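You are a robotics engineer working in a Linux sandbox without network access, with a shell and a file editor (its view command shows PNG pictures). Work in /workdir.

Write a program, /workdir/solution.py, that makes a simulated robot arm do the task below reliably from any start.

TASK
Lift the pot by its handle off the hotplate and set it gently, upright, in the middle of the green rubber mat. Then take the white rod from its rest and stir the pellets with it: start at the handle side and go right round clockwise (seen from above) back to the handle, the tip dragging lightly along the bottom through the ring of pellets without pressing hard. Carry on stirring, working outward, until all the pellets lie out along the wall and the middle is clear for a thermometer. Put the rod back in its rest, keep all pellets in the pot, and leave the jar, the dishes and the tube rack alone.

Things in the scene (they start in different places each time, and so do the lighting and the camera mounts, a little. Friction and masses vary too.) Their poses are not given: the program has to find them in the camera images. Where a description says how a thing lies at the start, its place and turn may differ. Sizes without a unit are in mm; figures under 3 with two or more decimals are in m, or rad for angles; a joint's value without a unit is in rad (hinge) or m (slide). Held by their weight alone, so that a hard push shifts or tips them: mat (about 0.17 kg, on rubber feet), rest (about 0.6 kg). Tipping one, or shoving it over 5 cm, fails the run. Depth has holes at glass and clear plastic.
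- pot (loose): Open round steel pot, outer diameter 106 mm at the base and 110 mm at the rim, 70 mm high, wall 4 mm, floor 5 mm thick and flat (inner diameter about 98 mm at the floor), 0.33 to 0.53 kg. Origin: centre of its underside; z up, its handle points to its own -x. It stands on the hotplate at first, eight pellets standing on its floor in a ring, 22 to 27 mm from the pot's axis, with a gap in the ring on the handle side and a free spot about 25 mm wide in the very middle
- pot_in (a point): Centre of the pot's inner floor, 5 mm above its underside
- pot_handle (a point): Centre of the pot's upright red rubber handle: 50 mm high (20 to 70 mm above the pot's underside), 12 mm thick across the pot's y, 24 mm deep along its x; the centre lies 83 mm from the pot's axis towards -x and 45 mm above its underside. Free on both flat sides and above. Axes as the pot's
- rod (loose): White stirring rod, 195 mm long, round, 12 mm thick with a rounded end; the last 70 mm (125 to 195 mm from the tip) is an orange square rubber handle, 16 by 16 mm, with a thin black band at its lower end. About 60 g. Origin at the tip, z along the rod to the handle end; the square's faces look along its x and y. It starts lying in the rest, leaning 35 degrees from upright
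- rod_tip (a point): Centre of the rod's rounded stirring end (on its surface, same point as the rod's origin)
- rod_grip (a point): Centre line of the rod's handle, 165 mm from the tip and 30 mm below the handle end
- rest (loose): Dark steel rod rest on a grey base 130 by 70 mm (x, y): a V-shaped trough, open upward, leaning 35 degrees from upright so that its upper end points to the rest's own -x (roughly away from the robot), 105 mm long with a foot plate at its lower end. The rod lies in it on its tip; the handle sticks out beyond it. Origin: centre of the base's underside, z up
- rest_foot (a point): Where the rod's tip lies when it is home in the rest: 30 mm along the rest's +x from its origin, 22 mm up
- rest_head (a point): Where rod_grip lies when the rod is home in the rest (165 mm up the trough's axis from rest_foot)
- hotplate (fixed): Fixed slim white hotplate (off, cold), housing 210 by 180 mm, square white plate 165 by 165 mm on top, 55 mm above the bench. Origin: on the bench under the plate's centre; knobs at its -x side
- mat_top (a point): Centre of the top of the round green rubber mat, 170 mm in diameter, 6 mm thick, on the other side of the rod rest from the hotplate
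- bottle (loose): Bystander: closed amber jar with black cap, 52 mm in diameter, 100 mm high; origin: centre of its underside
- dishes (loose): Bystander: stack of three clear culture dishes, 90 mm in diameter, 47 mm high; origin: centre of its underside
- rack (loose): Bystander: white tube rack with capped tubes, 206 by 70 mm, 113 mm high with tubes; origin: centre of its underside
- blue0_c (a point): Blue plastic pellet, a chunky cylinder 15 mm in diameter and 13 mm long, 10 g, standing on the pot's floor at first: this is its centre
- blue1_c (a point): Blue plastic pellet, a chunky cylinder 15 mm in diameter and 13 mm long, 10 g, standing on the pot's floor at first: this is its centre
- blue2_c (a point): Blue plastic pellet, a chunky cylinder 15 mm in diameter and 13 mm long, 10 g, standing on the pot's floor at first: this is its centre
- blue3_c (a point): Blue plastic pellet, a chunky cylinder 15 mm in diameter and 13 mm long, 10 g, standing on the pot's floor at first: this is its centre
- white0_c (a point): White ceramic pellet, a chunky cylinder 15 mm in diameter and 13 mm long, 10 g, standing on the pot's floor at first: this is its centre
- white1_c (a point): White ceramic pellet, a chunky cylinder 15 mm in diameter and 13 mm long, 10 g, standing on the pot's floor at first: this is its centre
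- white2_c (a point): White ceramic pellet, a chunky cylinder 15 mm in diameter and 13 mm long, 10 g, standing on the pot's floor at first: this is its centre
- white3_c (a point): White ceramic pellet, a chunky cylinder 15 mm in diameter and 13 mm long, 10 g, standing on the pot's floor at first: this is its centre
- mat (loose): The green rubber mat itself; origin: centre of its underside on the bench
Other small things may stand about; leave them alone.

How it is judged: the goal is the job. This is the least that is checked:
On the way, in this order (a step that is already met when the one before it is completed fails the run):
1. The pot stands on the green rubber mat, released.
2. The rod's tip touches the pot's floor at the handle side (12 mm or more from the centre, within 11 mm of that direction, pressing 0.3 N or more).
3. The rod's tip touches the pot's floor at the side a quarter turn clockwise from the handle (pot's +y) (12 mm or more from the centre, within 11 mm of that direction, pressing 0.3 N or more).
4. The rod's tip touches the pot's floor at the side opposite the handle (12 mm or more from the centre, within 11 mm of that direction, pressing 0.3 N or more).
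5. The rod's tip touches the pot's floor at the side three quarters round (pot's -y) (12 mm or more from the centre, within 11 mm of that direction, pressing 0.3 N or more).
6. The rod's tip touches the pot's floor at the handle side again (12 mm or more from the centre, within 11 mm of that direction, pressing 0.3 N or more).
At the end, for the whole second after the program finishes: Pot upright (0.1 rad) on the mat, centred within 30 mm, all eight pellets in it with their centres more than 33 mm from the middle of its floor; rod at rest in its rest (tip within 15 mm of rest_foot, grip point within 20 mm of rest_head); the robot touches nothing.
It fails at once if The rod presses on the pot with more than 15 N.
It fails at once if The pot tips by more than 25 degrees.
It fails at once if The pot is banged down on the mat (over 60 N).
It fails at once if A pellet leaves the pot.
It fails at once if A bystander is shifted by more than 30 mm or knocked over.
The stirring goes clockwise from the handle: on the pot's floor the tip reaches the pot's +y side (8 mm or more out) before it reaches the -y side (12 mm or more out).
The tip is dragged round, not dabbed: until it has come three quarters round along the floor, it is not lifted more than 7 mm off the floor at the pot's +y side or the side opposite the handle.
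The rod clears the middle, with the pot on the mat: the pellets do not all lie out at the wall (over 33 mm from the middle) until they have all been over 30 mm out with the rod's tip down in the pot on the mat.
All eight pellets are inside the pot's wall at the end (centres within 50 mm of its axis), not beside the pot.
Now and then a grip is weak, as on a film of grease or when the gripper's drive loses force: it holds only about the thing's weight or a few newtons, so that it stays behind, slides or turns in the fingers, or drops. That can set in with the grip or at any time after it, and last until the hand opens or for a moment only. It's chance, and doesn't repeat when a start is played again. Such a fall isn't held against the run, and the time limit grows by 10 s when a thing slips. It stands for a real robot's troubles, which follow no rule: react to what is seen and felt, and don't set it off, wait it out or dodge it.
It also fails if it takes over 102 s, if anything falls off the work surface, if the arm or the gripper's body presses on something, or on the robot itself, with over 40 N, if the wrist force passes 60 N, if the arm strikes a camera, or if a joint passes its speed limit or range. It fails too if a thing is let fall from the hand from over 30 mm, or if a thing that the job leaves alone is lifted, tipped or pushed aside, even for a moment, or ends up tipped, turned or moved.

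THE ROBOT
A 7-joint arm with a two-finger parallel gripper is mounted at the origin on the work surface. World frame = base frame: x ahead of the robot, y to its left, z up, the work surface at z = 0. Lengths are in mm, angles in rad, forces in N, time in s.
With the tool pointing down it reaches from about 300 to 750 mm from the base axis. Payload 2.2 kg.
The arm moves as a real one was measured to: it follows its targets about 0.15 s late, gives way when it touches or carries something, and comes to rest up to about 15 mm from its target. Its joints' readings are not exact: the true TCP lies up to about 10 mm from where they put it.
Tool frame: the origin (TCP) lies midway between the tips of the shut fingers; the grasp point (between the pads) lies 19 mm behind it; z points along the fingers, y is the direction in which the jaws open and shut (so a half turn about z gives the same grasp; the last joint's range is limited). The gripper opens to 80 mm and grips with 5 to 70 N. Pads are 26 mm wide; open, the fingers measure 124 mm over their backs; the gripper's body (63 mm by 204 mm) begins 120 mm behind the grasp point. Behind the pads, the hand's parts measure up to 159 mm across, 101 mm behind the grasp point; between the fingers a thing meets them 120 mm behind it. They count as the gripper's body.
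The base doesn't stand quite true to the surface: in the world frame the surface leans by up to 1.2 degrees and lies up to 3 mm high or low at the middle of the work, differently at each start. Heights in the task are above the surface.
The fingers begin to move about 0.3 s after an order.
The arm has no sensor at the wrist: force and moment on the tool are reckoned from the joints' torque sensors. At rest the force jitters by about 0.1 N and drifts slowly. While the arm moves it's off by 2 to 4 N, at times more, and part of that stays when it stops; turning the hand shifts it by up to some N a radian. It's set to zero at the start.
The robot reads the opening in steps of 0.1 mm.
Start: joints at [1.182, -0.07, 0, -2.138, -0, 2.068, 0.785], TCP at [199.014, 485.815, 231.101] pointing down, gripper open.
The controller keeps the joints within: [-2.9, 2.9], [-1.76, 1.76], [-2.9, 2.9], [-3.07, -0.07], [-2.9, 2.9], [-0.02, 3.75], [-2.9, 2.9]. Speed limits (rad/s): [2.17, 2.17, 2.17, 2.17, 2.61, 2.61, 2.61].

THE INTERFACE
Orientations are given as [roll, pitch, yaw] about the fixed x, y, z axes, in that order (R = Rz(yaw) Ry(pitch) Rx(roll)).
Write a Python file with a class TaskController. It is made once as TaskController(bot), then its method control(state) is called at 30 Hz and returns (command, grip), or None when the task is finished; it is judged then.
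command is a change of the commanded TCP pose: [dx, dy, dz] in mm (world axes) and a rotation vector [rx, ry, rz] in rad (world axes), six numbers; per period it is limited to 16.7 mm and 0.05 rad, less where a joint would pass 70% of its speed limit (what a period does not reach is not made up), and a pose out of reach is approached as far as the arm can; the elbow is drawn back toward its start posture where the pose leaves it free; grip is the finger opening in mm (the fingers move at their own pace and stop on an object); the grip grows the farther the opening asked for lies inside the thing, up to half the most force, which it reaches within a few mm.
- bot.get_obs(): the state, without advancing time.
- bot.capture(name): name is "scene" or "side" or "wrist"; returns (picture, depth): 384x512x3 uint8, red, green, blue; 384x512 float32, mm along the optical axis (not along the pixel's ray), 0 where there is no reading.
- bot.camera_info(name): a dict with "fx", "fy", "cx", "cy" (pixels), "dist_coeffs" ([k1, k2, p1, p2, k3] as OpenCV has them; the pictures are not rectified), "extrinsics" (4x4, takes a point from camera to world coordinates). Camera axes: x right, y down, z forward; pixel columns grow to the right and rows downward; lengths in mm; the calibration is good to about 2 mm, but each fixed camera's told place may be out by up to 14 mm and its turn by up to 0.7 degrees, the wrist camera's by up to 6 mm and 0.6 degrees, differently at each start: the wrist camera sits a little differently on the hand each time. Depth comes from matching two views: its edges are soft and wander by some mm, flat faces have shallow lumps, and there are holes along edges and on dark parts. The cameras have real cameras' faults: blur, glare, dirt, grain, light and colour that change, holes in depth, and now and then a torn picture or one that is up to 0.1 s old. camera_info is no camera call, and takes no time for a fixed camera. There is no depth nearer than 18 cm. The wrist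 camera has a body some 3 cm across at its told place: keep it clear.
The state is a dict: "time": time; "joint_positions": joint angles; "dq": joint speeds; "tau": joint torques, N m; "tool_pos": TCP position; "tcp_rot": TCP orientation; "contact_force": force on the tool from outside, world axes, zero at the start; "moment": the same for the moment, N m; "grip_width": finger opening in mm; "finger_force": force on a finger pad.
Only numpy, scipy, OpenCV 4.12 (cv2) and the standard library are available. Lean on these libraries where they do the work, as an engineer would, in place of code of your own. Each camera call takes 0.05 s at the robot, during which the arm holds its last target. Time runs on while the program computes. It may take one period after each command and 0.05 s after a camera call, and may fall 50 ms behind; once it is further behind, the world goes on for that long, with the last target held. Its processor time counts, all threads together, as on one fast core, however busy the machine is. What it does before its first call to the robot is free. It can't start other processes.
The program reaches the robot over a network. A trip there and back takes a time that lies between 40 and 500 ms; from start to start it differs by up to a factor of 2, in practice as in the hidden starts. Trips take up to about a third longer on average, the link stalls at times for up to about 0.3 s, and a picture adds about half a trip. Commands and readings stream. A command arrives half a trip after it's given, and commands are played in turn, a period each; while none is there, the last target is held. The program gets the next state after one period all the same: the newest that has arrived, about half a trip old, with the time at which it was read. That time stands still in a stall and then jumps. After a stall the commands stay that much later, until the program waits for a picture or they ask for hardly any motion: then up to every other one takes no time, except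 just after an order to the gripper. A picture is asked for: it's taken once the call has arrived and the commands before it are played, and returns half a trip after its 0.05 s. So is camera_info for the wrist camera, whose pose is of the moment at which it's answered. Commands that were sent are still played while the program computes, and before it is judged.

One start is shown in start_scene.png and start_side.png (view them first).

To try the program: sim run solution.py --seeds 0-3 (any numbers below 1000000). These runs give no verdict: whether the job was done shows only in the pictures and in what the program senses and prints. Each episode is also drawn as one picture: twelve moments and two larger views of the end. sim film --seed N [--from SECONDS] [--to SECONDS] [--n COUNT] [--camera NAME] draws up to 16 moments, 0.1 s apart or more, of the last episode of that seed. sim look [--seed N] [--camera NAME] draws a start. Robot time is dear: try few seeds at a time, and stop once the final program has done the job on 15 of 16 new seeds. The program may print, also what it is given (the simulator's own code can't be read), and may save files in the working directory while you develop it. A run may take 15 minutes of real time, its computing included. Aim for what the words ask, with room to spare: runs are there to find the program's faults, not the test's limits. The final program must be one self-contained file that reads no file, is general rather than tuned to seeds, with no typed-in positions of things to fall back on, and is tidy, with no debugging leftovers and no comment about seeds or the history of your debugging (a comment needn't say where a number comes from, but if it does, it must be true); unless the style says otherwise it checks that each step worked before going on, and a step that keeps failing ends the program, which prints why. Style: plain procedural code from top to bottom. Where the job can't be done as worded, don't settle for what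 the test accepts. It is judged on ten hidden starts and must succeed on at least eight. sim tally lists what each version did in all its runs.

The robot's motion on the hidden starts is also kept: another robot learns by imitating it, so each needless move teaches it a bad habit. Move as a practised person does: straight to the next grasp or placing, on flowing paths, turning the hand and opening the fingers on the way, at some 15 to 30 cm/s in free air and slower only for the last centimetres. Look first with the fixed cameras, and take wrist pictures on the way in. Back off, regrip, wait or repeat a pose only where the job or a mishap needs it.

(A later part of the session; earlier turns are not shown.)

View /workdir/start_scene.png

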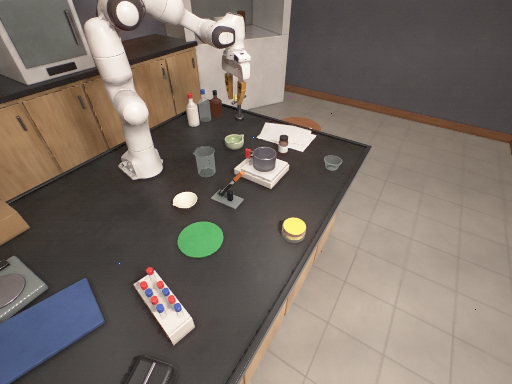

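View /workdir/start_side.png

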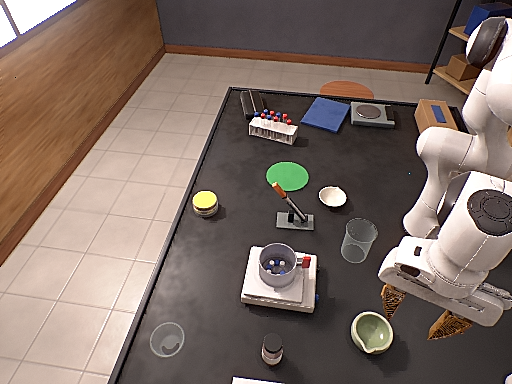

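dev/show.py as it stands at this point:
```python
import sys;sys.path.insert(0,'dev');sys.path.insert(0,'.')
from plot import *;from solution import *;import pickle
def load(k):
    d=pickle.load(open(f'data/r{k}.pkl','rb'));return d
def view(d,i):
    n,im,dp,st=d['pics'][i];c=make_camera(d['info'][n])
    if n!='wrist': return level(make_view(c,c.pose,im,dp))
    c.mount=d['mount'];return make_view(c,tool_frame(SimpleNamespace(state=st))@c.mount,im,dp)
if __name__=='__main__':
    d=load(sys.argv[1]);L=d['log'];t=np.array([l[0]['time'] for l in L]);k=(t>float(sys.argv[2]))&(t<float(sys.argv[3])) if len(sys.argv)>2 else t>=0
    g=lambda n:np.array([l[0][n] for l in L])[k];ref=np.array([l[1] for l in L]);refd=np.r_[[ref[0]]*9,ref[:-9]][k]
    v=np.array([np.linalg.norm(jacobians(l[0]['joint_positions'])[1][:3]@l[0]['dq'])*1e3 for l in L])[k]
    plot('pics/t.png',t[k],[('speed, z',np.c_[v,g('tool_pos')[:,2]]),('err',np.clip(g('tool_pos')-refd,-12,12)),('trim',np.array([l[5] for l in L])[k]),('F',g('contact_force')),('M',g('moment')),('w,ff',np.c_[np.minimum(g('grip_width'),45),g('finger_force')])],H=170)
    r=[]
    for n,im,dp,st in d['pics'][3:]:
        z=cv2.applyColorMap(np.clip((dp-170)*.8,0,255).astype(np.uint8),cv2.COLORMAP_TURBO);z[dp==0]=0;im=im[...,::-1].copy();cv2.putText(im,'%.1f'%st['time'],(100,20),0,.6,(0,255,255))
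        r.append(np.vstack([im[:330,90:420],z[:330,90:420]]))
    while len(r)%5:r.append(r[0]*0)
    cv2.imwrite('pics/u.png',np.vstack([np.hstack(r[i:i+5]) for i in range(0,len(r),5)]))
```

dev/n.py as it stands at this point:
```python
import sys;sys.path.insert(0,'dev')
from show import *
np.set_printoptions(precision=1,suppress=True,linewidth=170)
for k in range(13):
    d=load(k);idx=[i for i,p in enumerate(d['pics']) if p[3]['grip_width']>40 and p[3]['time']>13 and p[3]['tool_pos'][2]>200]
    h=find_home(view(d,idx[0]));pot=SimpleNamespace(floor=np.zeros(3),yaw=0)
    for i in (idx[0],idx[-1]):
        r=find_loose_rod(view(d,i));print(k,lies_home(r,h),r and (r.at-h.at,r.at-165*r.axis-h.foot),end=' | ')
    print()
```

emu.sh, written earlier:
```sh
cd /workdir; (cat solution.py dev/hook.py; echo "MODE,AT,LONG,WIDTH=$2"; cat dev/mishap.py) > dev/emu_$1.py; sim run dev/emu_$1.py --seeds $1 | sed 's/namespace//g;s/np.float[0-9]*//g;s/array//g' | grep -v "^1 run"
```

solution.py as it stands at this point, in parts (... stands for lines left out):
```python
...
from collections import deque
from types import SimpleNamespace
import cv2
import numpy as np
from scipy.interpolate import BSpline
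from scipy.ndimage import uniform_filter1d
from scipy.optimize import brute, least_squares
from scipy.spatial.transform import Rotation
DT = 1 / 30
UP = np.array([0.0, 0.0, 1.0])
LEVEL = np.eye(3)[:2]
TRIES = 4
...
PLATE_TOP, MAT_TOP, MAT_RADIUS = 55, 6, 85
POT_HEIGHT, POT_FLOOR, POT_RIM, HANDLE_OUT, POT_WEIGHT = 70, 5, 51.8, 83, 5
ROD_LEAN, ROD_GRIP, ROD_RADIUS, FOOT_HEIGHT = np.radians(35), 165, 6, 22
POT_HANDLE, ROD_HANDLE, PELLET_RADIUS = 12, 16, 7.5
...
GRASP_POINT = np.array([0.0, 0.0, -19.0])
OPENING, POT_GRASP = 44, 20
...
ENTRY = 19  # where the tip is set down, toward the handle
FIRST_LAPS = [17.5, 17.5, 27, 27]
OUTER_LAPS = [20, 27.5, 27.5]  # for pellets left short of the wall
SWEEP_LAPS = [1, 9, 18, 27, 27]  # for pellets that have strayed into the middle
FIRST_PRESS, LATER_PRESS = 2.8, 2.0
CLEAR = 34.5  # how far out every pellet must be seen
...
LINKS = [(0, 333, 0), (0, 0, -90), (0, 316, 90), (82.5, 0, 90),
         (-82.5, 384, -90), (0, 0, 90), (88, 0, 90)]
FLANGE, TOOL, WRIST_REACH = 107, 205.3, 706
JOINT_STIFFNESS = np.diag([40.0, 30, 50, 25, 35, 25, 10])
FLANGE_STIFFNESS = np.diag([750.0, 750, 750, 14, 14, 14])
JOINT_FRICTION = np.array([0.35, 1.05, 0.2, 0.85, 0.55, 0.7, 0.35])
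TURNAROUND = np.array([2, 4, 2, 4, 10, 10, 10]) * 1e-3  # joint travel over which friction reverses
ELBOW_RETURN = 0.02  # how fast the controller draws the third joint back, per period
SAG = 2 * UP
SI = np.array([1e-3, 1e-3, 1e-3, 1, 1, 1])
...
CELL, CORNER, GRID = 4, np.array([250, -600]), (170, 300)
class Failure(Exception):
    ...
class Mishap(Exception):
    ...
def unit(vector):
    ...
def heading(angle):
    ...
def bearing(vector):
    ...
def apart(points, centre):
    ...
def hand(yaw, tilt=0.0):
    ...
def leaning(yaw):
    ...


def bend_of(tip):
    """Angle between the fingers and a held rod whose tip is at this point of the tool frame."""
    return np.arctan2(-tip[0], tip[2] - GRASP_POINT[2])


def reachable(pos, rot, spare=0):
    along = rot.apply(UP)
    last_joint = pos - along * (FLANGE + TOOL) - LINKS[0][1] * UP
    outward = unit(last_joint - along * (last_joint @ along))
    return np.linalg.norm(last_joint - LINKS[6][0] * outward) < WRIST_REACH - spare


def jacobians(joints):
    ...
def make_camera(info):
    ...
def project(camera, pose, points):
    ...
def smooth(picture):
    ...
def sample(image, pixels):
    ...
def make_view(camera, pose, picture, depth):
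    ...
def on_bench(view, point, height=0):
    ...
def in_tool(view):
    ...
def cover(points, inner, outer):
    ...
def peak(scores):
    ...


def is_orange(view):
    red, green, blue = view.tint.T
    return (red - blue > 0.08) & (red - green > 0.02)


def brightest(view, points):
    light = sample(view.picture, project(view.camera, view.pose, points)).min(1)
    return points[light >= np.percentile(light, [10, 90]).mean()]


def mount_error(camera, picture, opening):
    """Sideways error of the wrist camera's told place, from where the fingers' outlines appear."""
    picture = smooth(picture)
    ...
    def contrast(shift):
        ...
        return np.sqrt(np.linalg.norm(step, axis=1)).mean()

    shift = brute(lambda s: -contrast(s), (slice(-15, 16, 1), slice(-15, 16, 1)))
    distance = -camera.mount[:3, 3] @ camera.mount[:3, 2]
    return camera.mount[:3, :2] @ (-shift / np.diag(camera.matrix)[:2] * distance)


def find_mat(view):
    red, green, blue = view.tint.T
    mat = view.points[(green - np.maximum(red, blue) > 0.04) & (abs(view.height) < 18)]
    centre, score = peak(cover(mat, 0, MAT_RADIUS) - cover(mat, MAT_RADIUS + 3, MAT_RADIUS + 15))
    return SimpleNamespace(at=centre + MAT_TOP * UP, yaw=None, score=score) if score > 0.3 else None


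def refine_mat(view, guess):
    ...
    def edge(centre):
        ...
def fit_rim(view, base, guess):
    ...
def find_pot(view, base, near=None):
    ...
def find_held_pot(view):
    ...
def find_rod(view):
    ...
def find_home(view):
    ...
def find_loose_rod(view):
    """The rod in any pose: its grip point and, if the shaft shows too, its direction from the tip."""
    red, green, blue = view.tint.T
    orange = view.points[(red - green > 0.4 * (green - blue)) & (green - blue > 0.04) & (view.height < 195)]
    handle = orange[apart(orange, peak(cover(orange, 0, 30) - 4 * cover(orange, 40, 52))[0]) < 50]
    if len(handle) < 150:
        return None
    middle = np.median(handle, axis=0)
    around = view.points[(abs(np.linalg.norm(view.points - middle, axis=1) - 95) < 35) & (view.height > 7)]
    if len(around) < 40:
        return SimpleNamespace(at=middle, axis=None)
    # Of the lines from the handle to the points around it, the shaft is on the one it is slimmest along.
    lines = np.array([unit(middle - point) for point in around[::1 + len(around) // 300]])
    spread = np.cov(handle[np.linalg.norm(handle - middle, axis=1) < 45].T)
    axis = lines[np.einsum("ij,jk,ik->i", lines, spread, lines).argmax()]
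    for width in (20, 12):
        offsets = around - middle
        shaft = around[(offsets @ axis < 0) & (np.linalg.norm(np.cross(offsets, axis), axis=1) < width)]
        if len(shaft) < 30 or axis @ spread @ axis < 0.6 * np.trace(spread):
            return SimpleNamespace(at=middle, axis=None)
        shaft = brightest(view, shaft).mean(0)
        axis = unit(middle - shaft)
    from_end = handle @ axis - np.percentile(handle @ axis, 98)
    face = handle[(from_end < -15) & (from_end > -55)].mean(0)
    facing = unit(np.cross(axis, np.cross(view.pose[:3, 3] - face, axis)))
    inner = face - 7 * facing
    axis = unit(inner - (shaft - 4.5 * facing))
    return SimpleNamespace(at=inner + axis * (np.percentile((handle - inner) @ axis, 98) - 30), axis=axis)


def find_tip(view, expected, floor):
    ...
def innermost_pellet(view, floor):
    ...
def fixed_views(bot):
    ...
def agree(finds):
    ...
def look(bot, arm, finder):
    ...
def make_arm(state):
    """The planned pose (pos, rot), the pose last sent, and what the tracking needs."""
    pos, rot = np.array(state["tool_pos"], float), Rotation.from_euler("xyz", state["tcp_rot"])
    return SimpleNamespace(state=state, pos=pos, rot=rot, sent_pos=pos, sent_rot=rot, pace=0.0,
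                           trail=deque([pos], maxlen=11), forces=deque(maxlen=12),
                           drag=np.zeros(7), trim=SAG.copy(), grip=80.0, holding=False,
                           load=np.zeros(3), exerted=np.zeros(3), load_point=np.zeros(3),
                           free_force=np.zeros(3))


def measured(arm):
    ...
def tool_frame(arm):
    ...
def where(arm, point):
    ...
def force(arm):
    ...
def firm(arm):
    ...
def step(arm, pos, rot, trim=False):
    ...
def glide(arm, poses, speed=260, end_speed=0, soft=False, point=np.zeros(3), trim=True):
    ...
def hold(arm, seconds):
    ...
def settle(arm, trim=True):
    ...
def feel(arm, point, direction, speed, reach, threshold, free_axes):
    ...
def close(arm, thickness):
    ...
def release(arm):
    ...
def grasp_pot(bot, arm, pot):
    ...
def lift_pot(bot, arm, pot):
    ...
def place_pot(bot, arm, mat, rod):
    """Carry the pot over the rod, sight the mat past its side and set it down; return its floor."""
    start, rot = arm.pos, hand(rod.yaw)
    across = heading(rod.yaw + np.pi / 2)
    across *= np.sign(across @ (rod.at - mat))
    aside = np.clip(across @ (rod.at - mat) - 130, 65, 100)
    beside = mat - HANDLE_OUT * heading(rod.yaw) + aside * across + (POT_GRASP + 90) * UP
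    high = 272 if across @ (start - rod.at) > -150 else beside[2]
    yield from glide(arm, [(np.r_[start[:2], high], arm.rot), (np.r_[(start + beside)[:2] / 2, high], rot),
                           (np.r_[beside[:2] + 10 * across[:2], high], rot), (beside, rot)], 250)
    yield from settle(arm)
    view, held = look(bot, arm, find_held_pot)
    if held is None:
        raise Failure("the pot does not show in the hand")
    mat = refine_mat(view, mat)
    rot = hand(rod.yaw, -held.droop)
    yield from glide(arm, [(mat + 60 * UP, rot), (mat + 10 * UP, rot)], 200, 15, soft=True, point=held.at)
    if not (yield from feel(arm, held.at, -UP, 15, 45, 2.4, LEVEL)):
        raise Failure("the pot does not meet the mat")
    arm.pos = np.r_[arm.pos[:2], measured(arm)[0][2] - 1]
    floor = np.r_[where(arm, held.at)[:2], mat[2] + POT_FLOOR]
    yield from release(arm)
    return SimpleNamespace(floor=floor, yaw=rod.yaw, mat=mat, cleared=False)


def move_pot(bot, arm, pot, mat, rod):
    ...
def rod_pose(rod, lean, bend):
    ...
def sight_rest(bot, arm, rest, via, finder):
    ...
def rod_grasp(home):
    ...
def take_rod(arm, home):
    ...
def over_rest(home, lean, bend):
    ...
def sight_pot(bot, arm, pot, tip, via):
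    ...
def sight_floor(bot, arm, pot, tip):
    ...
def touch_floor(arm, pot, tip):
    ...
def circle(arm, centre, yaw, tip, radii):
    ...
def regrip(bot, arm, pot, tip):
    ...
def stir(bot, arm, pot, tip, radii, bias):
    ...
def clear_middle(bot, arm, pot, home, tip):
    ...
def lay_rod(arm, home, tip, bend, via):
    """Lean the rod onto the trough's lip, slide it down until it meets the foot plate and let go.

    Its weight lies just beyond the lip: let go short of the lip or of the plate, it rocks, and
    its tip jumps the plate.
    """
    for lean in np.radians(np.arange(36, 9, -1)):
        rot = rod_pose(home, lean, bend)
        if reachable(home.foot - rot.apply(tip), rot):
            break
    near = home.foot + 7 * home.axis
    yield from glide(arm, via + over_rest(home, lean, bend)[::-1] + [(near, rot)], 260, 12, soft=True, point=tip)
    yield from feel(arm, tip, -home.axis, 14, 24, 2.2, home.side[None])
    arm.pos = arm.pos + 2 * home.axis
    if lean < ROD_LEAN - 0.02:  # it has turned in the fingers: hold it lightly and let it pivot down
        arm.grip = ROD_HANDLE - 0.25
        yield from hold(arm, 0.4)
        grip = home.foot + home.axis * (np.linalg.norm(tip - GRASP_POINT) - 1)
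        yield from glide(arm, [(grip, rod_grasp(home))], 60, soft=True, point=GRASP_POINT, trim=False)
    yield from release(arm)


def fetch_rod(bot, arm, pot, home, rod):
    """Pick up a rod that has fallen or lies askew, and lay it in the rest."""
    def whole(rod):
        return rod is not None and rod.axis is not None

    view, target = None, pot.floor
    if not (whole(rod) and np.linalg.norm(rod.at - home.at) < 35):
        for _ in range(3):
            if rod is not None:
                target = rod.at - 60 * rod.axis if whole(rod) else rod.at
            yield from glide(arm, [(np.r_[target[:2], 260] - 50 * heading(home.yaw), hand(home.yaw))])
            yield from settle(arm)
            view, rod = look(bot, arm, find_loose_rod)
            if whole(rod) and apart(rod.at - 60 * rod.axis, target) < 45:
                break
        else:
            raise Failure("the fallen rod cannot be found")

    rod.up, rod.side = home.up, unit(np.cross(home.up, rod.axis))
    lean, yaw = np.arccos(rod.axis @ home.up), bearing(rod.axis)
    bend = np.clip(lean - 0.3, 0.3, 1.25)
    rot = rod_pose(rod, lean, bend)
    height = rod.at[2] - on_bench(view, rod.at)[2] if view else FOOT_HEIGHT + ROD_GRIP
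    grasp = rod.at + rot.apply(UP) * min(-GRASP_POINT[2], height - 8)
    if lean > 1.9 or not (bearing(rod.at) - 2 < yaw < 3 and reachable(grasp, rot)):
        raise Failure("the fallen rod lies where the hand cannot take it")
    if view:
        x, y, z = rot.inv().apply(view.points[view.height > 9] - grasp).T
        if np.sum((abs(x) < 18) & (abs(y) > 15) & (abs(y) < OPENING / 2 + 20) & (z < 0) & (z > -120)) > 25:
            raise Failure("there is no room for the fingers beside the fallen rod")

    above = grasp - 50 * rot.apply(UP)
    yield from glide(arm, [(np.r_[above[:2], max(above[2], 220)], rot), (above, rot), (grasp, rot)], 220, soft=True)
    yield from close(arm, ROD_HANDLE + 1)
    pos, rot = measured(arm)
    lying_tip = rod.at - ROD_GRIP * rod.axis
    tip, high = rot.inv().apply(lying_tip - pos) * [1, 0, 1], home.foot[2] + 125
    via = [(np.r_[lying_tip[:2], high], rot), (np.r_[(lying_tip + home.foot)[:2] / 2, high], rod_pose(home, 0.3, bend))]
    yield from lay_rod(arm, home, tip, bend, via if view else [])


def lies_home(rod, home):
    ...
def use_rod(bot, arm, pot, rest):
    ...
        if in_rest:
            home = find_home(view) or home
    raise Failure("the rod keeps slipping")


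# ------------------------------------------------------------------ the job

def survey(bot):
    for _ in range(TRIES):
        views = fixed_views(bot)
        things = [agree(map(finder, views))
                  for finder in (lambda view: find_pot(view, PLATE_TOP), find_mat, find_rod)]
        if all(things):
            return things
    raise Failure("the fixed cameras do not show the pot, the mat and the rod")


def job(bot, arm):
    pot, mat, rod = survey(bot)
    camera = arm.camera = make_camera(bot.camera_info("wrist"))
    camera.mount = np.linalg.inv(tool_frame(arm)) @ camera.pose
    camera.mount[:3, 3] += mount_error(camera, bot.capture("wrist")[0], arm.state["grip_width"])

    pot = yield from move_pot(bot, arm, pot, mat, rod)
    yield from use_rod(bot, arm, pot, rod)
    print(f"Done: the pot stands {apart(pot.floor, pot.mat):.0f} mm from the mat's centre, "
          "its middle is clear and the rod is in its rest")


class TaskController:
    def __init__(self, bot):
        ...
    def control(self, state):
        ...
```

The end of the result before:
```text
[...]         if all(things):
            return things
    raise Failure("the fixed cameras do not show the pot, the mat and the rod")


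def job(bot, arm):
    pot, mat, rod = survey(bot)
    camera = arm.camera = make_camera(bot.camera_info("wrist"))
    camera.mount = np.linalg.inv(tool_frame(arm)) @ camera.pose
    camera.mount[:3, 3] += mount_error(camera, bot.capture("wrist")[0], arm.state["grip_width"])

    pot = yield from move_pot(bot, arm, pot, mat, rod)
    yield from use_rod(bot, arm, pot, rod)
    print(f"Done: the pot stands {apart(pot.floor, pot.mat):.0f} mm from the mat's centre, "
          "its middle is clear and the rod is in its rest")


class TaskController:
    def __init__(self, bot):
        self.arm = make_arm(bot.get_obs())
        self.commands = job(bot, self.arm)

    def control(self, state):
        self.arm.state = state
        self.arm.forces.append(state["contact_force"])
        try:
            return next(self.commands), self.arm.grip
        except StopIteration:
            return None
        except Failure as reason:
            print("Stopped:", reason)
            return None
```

```bash
cd /workdir; python3 - <<'E'
s=open('solution.py').read()
def rep(a,b):
    global s
    assert a in s,a
    s=s.replace(a,b)
rep("    yield from glide(arm, via + over_rest(home, lean, bend)[::-1] + [(near, rot)], 260, 12, soft=True, point=tip)","    poses = via + over_rest(home, lean, bend)[::-1] + [(near, rot)]\n    yield from glide(arm, poses, end_speed=12, soft=True, point=tip)")
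rep("    yield from glide(arm, [(np.r_[above[:2], max(above[2], 220)], rot), (above, rot), (grasp, rot)], 220, soft=True)","    over = np.r_[above[:2], max(above[2], 220)]\n    yield from glide(arm, [(over, rot), (above, rot), (grasp, rot)], 220, soft=True)")
rep("rot), (np.r_[(lying_tip + home.foot)","rot),\n           (np.r_[(lying_tip + home.foot)")
rep("set it down; return its floor.","set it down; return its place.")
rep('''    """The planned pose (pos, rot), the pose last sent, and what the tracking needs."""''','''    """The arm's bookkeeping.

    pos, rot, pace: planned pose and speed; sent_pos, sent_rot: the pose last commanded;
    drag: which way each joint's friction acts; trim: feedback offset; load: force to exert at
    load_point of the tool (exerted follows it smoothly); free_force: reading before a contact.
    """''')
rep("def survey(bot):\n",'def survey(bot):\n    """Find the pot, the mat and the rod roughly, with the fixed cameras."""\n')
rep("def job(bot, arm):\n    pot, mat, rod = survey(bot)\n","def job(bot, arm):\n    pot, mat, rod = survey(bot)\n")
rep("def find_mat(view):\n",'def find_mat(view):\n    """Rough centre of the green disc."""\n')
rep("def brightest(view, points):\n",'def brightest(view, points):\n    """The lighter of the points: the white shaft rather than the dark trough."""\n')
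rep("def reachable(pos, rot, spare=0):\n",'def reachable(pos, rot, spare=0):\n    """Whether the wrist stays within the stretched arm\'s reach of the shoulder."""\n')
rep("hand(rod.yaw, -held.droop)","hand(rod.yaw, -np.clip(held.droop, -0.1, 0.45))")
open('solution.py','w').write(s)
E
(cat solution.py dev/hook.py; cat <<'E'

_c=circle;_n=[0]
def circle(arm,centre,yaw,tip,radii):
    _n[0]+=1
    if _n[0]==1: radii=[19,33,33]
    return (yield from _c(arm,centre,yaw,tip,radii)) if _n[0]>1 else (yield from _c(arm,centre,yaw,tip,[19,31,31][1:]))
E
) > dev/emu_s.py; sim run dev/emu_s.py --seeds 17 > /tmp/o & bash dev/emu.sh 18 "'rod',0.85,0.4,30"; wait; cat /tmp/o
```

```text
seed 18: ran (25.92 s, 0.24 s of it while the program computed)
  peaks (forces smoothed over 0.04 s; joint_speed as a share of its limit): {'wrist_N': 7.16, 'joint_speed': 0.73}
  printed:
    LOG 25
    EMU 19.7667 13.86 35.0
    EMU ends 20.0083
    Rod: it slipped out of the fingers
    Rod: it does not lie properly in its rest
    Stopped: the fallen rod lies where the hand cannot take it
seed 18 drawn, picture: /workdir/pics/film_67_18.png
seed 17: ran (51.57 s, 0.62 s of it while the program computed)
  peaks (forces smoothed over 0.04 s; joint_speed as a share of its limit): {'wrist_N': 6.65, 'joint_speed': 0.56}
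  printed:
    LOG 24
    Stirred: the nearest pellet lies 21 mm from the middle
    Stirred: the nearest pellet lies 41 mm from the middle
    Done: the pot stands 2 mm from the mat's centre, its middle is clear and the rod is in its rest
seed 17 drawn, picture: /workdir/pics/film_66_17.png
1 run
```

View /workdir/pics/film_67_18.png

```bash
cd /workdir; cat > dev/t.py <<'E'
import sys;sys.path.insert(0,'dev')
from show import *
np.set_printoptions(precision=2,suppress=True)
d=load(25);print(find_home(view(d,5)))
for i in range(6,len(d['pics'])):print(find_loose_rod(view(d,i)))
E
python3 dev/t.py
```

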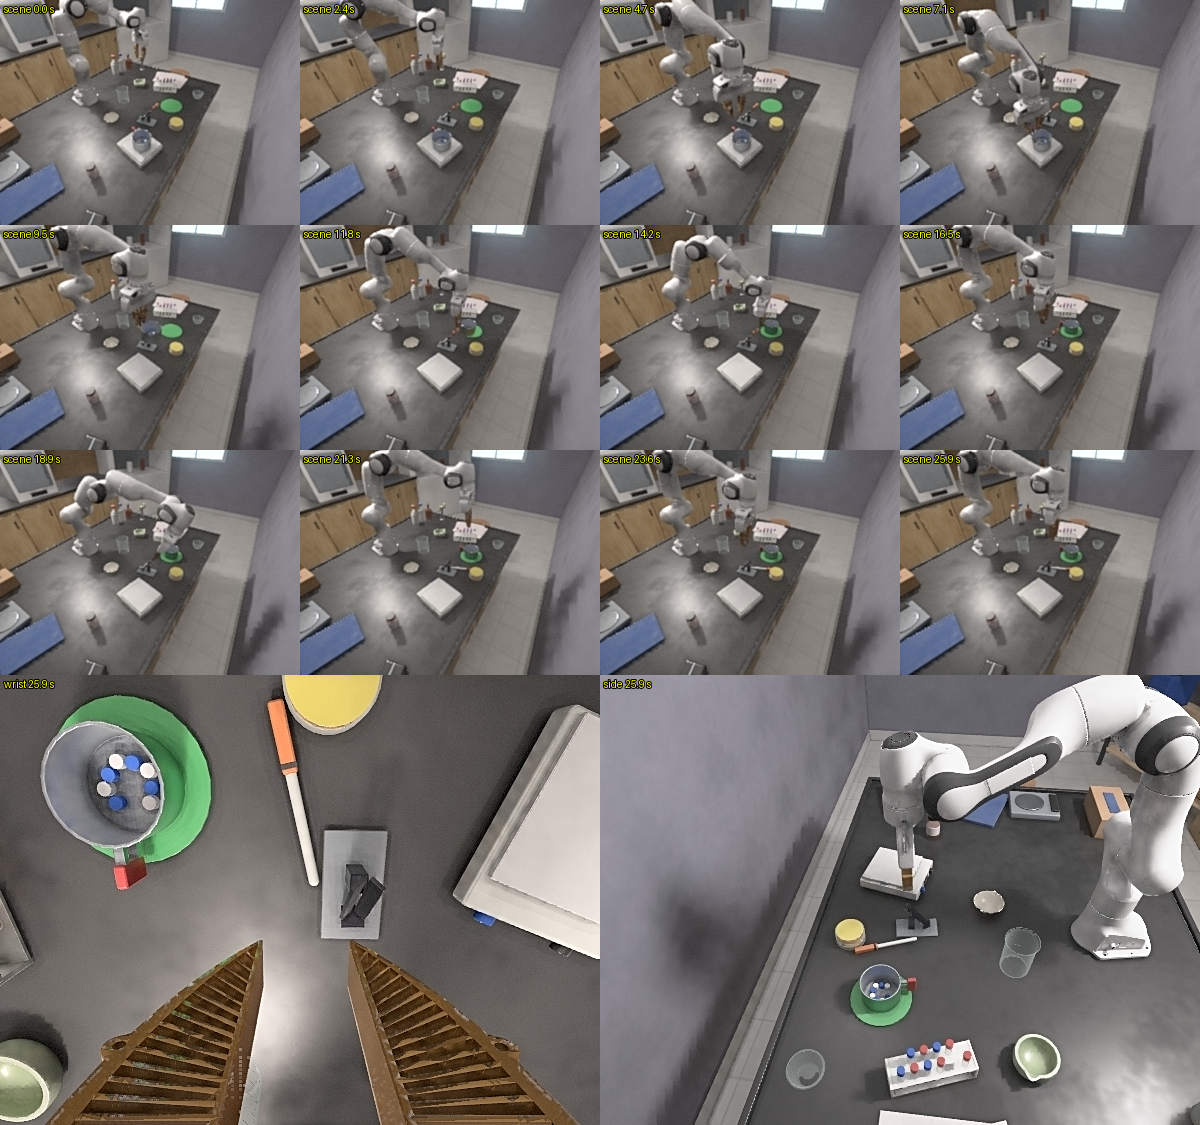

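```text
namespace(at=array([620.71,  45.61, 167.76]), foot=array([532.24,  30.33,  29.33]), axis=array([0.54, 0.09, 0.84]), yaw=np.float64(0.14513805517717726), side=array([-0.14,  0.99, -0.02]), up=array([-0.04,  0.01,  1.  ]))
namespace(at=array([676.76, 124.93,  19.95]), axis=array([0.93, 0.36, 0.03]))
namespace(at=array([708.54, 137.23,  22.67]), axis=array([0.93, 0.35, 0.04]))
```

```bash
cd /workdir; python3 - <<'E'
s=open('solution.py').read()
i=s.index("    bend = np.clip(lean - 0.3");j=s.index("    if lean > 1.9")
s=s[:i]+'''    middle = rod.at - 25 * rod.axis if view else rod.at  # a fallen rod is taken near its balance point
    height = middle[2] - on_bench(view, middle)[2] if view else ROD_GRIP
    for tilt in (0.3, 0.2, 0.1):
        bend = np.clip(lean - tilt, 0.3, 1.45)
        rot = rod_pose(rod, lean, bend)
        grasp = middle + rot.apply(UP) * min(-GRASP_POINT[2], height - 7)
        if reachable(grasp, rot):
            break
'''+s[j:]
open('solution.py','w').write(s)
E
bash dev/emu.sh 18 "'rod',0.85,0.4,30"
```

```text
seed 18: ran (61.11 s, 0.31 s of it while the program computed)
  peaks (forces smoothed over 0.04 s; joint_speed as a share of its limit): {'wrist_N': 7.27, 'joint_speed': 0.73}
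  printed:
    LOG 26
    EMU 19.7833 13.61 35.0
    EMU ends 20.0167
    Rod: it slipped out of the fingers
    Rod: it does not lie properly in its rest
    Rod: the fingers got no firm hold
    Rod: it does not lie properly in its rest
    Rod: the fingers got no firm hold
    Rod: it does not lie properly in its rest
    Rod: the fingers got no firm hold
    Rod: it does not lie properly in its rest
    Rod: the fingers got no firm hold
    Rod: it does not lie properly in its rest
    Stopped: the rod keeps slipping
seed 18 drawn, picture: /workdir/pics/film_68_18.png
```

```bash
cd /workdir; sed -i 's/load(25)/load(26)/' dev/t.py; python3 dev/t.py | head -8; python3 dev/show.py 26 24 40; sim film --seed 18 --from 26 --to 30 --n 12 --camera wrist; cp $(ls -t pics/part* | head -1) pics/v.png
```

View /workdir/pics/v.png

View /workdir/pics/t.png

```text
namespace(at=array([621.08,  45.56, 167.8 ]), foot=array([532.61,  30.43,  29.34]), axis=array([0.54, 0.09, 0.84]), yaw=np.float64(0.14371019330521007), side=array([-0.14,  0.99, -0.02]), up=array([-0.04,  0.01,  1.  ]))
namespace(at=array([539.82, 233.02,  14.54]), axis=array([0.06, 1.  , 0.  ]))
namespace(at=array([540.41, 236.84,  17.74]), axis=array([0.07, 1.  , 0.01]))
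namespace(at=array([546.13, 235.  ,  13.88]), axis=array([ 0.04,  1.  , -0.01]))
namespace(at=array([545.97, 237.6 ,  17.32]), axis=array([ 0.04,  1.  , -0.  ]))
namespace(at=array([549.5 , 232.39,  14.31]), axis=array([-0.04,  1.  , -0.01]))
namespace(at=array([548.17, 235.4 ,  16.48]), axis=array([-0.05,  1.  , -0.01]))
namespace(at=array([551.4, 232.9,  13.9]), axis=array([-0.13,  0.99, -0.02]))
picture: /workdir/pics/part_3_18.png
```

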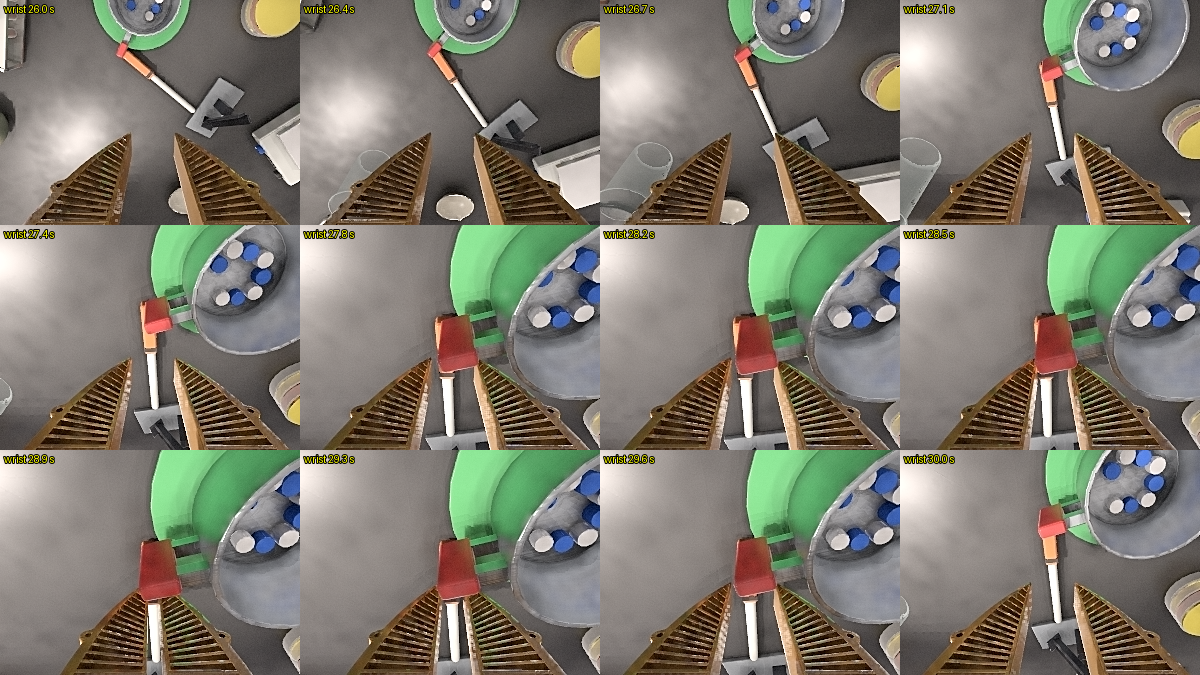

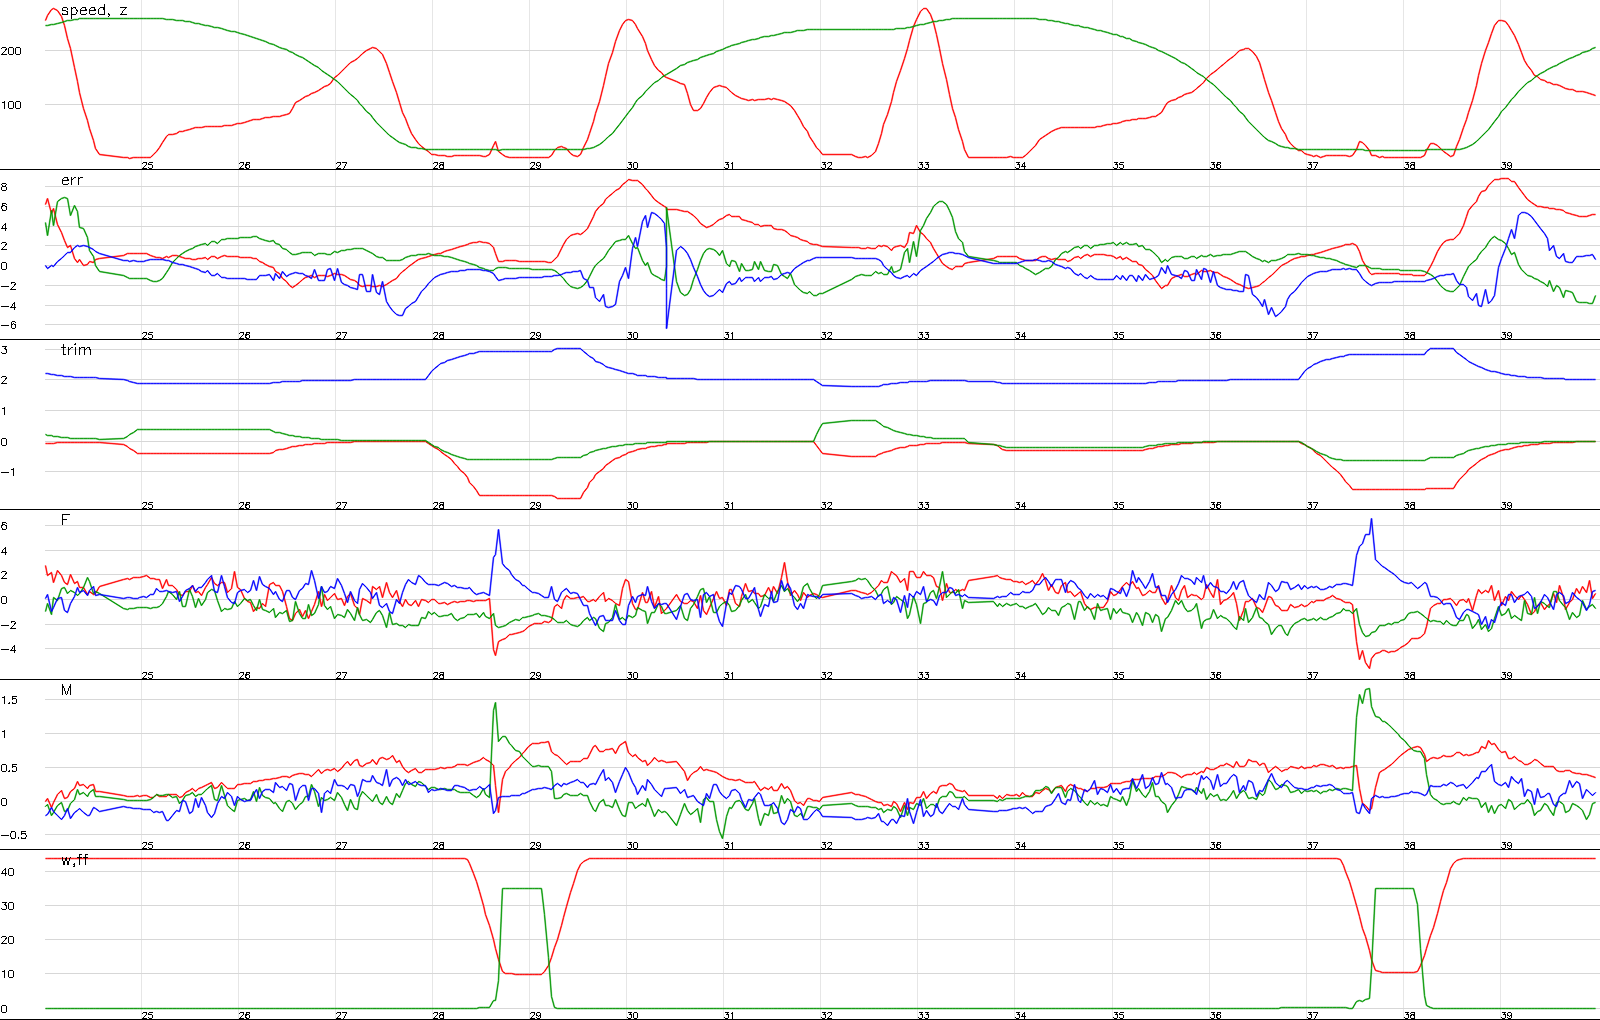

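```bash
cd /workdir; python3 - <<'E'
s=open('solution.py').read()
a="    return SimpleNamespace(at=inner + axis * (np.percentile((handle - inner) @ axis, 98) - 30), axis=axis)"
assert a in s
s=s.replace(a,"""    band, end = np.percentile((handle - inner) @ axis, [2, 98])  # the end may be hidden
    return SimpleNamespace(at=inner + axis * max(end - 30, band + 30), axis=axis)""")
open('solution.py','w').write(s)
E
python3 dev/t.py | head -3; sed -i 's/range(13)/(0,1,5,8,12,13,14,20,21,22,23)/' dev/n.py; python3 dev/n.py | cut -c1-150; bash dev/emu.sh 10 "'rod',0.85,0.4,30"
```

```text
namespace(at=array([621.08,  45.56, 167.8 ]), foot=array([532.61,  30.43,  29.34]), axis=array([0.54, 0.09, 0.84]), yaw=np.float64(0.14371019330521007), side=array([-0.14,  0.99, -0.02]), up=array([-0.04,  0.01,  1.  ]))
namespace(at=array([539.82, 233.02,  14.54]), axis=array([0.06, 1.  , 0.  ]))
namespace(at=array([540.41, 236.84,  17.74]), axis=array([0.07, 1.  , 0.01]))
0 True (array([-0. , -1.8,  0.3]), array([-1.6,  0.9,  1.1])) | 0 True (array([ 2.7, -1.2, -0.6]), array([-1.2, -3.7,  2.3])) | 
1 True (array([ 0.8, -0.7,  1.2]), array([-1. ,  0.1,  2.5])) | 1 True (array([ 2.3, -0.6,  0.6]), array([-1.4,  1.2,  3.2])) | 
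5 True (array([ 0.7, -0.6,  0.4]), array([-1.8,  0.3,  2.2])) | 5 True (array([ 3.9, -2.2, -0.1]), array([-3.1,  1.9,  5.2])) | 
8 True (array([0. , 0. , 1.2]), array([-0.8, -0.4,  1.8])) | 8 True (array([ 3.5,  0.2, -1.2]), array([-5. , -1.9,  4.6])) | 
12 True (array([-0.5, -0. ,  0.6]), array([0.1, 0.1, 0.2])) | 12 False (array([ -4.4,  -3.4, -19.9]), array([-28.1,   0.4,   0.1])) | 
13 True (array([-0.4, -0. ,  0.4]), array([-0.9,  0.1,  0.8])) | 13 True (array([ 4.3, -2.2, -0.9]), array([ 0.1, -0.1,  2.2])) | 
14 True (array([ 0.2, -0.6,  0.9]), array([-0.1, -0.1,  1.2])) | 14 True (array([ 2.2, -0.8, -1.4]), array([-3.5, -0.9,  2.7])) | 
20 True (array([ 0.2, -0.3,  0. ]), array([-1.5,  0.8,  1.3])) | 20 True (array([ 2.9, -3. , -2. ]), array([-5.7,  3.1,  5. ])) | 
21 True (array([ 0.7, -0.4,  1.5]), array([-0.4,  0.1,  2.2])) | 21 True (array([ 2.1, -1.6, -0.1]), array([-0.7,  1.9,  1.6])) | 
22 True (array([1. , 0. , 2.6]), array([ 1.1, -0.2,  2.5])) | 22 True (array([ 2.2, -0.8,  0.3]), array([-1.7, -2.4,  3. ])) | 
23 True (array([ 1.3, -0.5,  2. ]), array([-0.2, -0.1,  3. ])) | 23 True (array([ 3.4, -1.2, -2.2]), array([-4.8, -1.3,  3.8])) | 
seed 10: ran (25.65 s, 0.2 s of it while the program computed)
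  peaks (forces smoothed over 0.04 s; joint_speed as a share of its limit): {'wrist_N': 6.47, 'joint_speed': 0.58}
  printed:
    LOG 27
    EMU 19.1083 13.86 35.0
    EMU ends 19.5
    Rod: it slipped out of the fingers
    Rod: it does not lie properly in its rest
    Stopped: there is no room for the fingers beside the fallen rod
seed 10 drawn, picture: /workdir/pics/film_69_10.png
```

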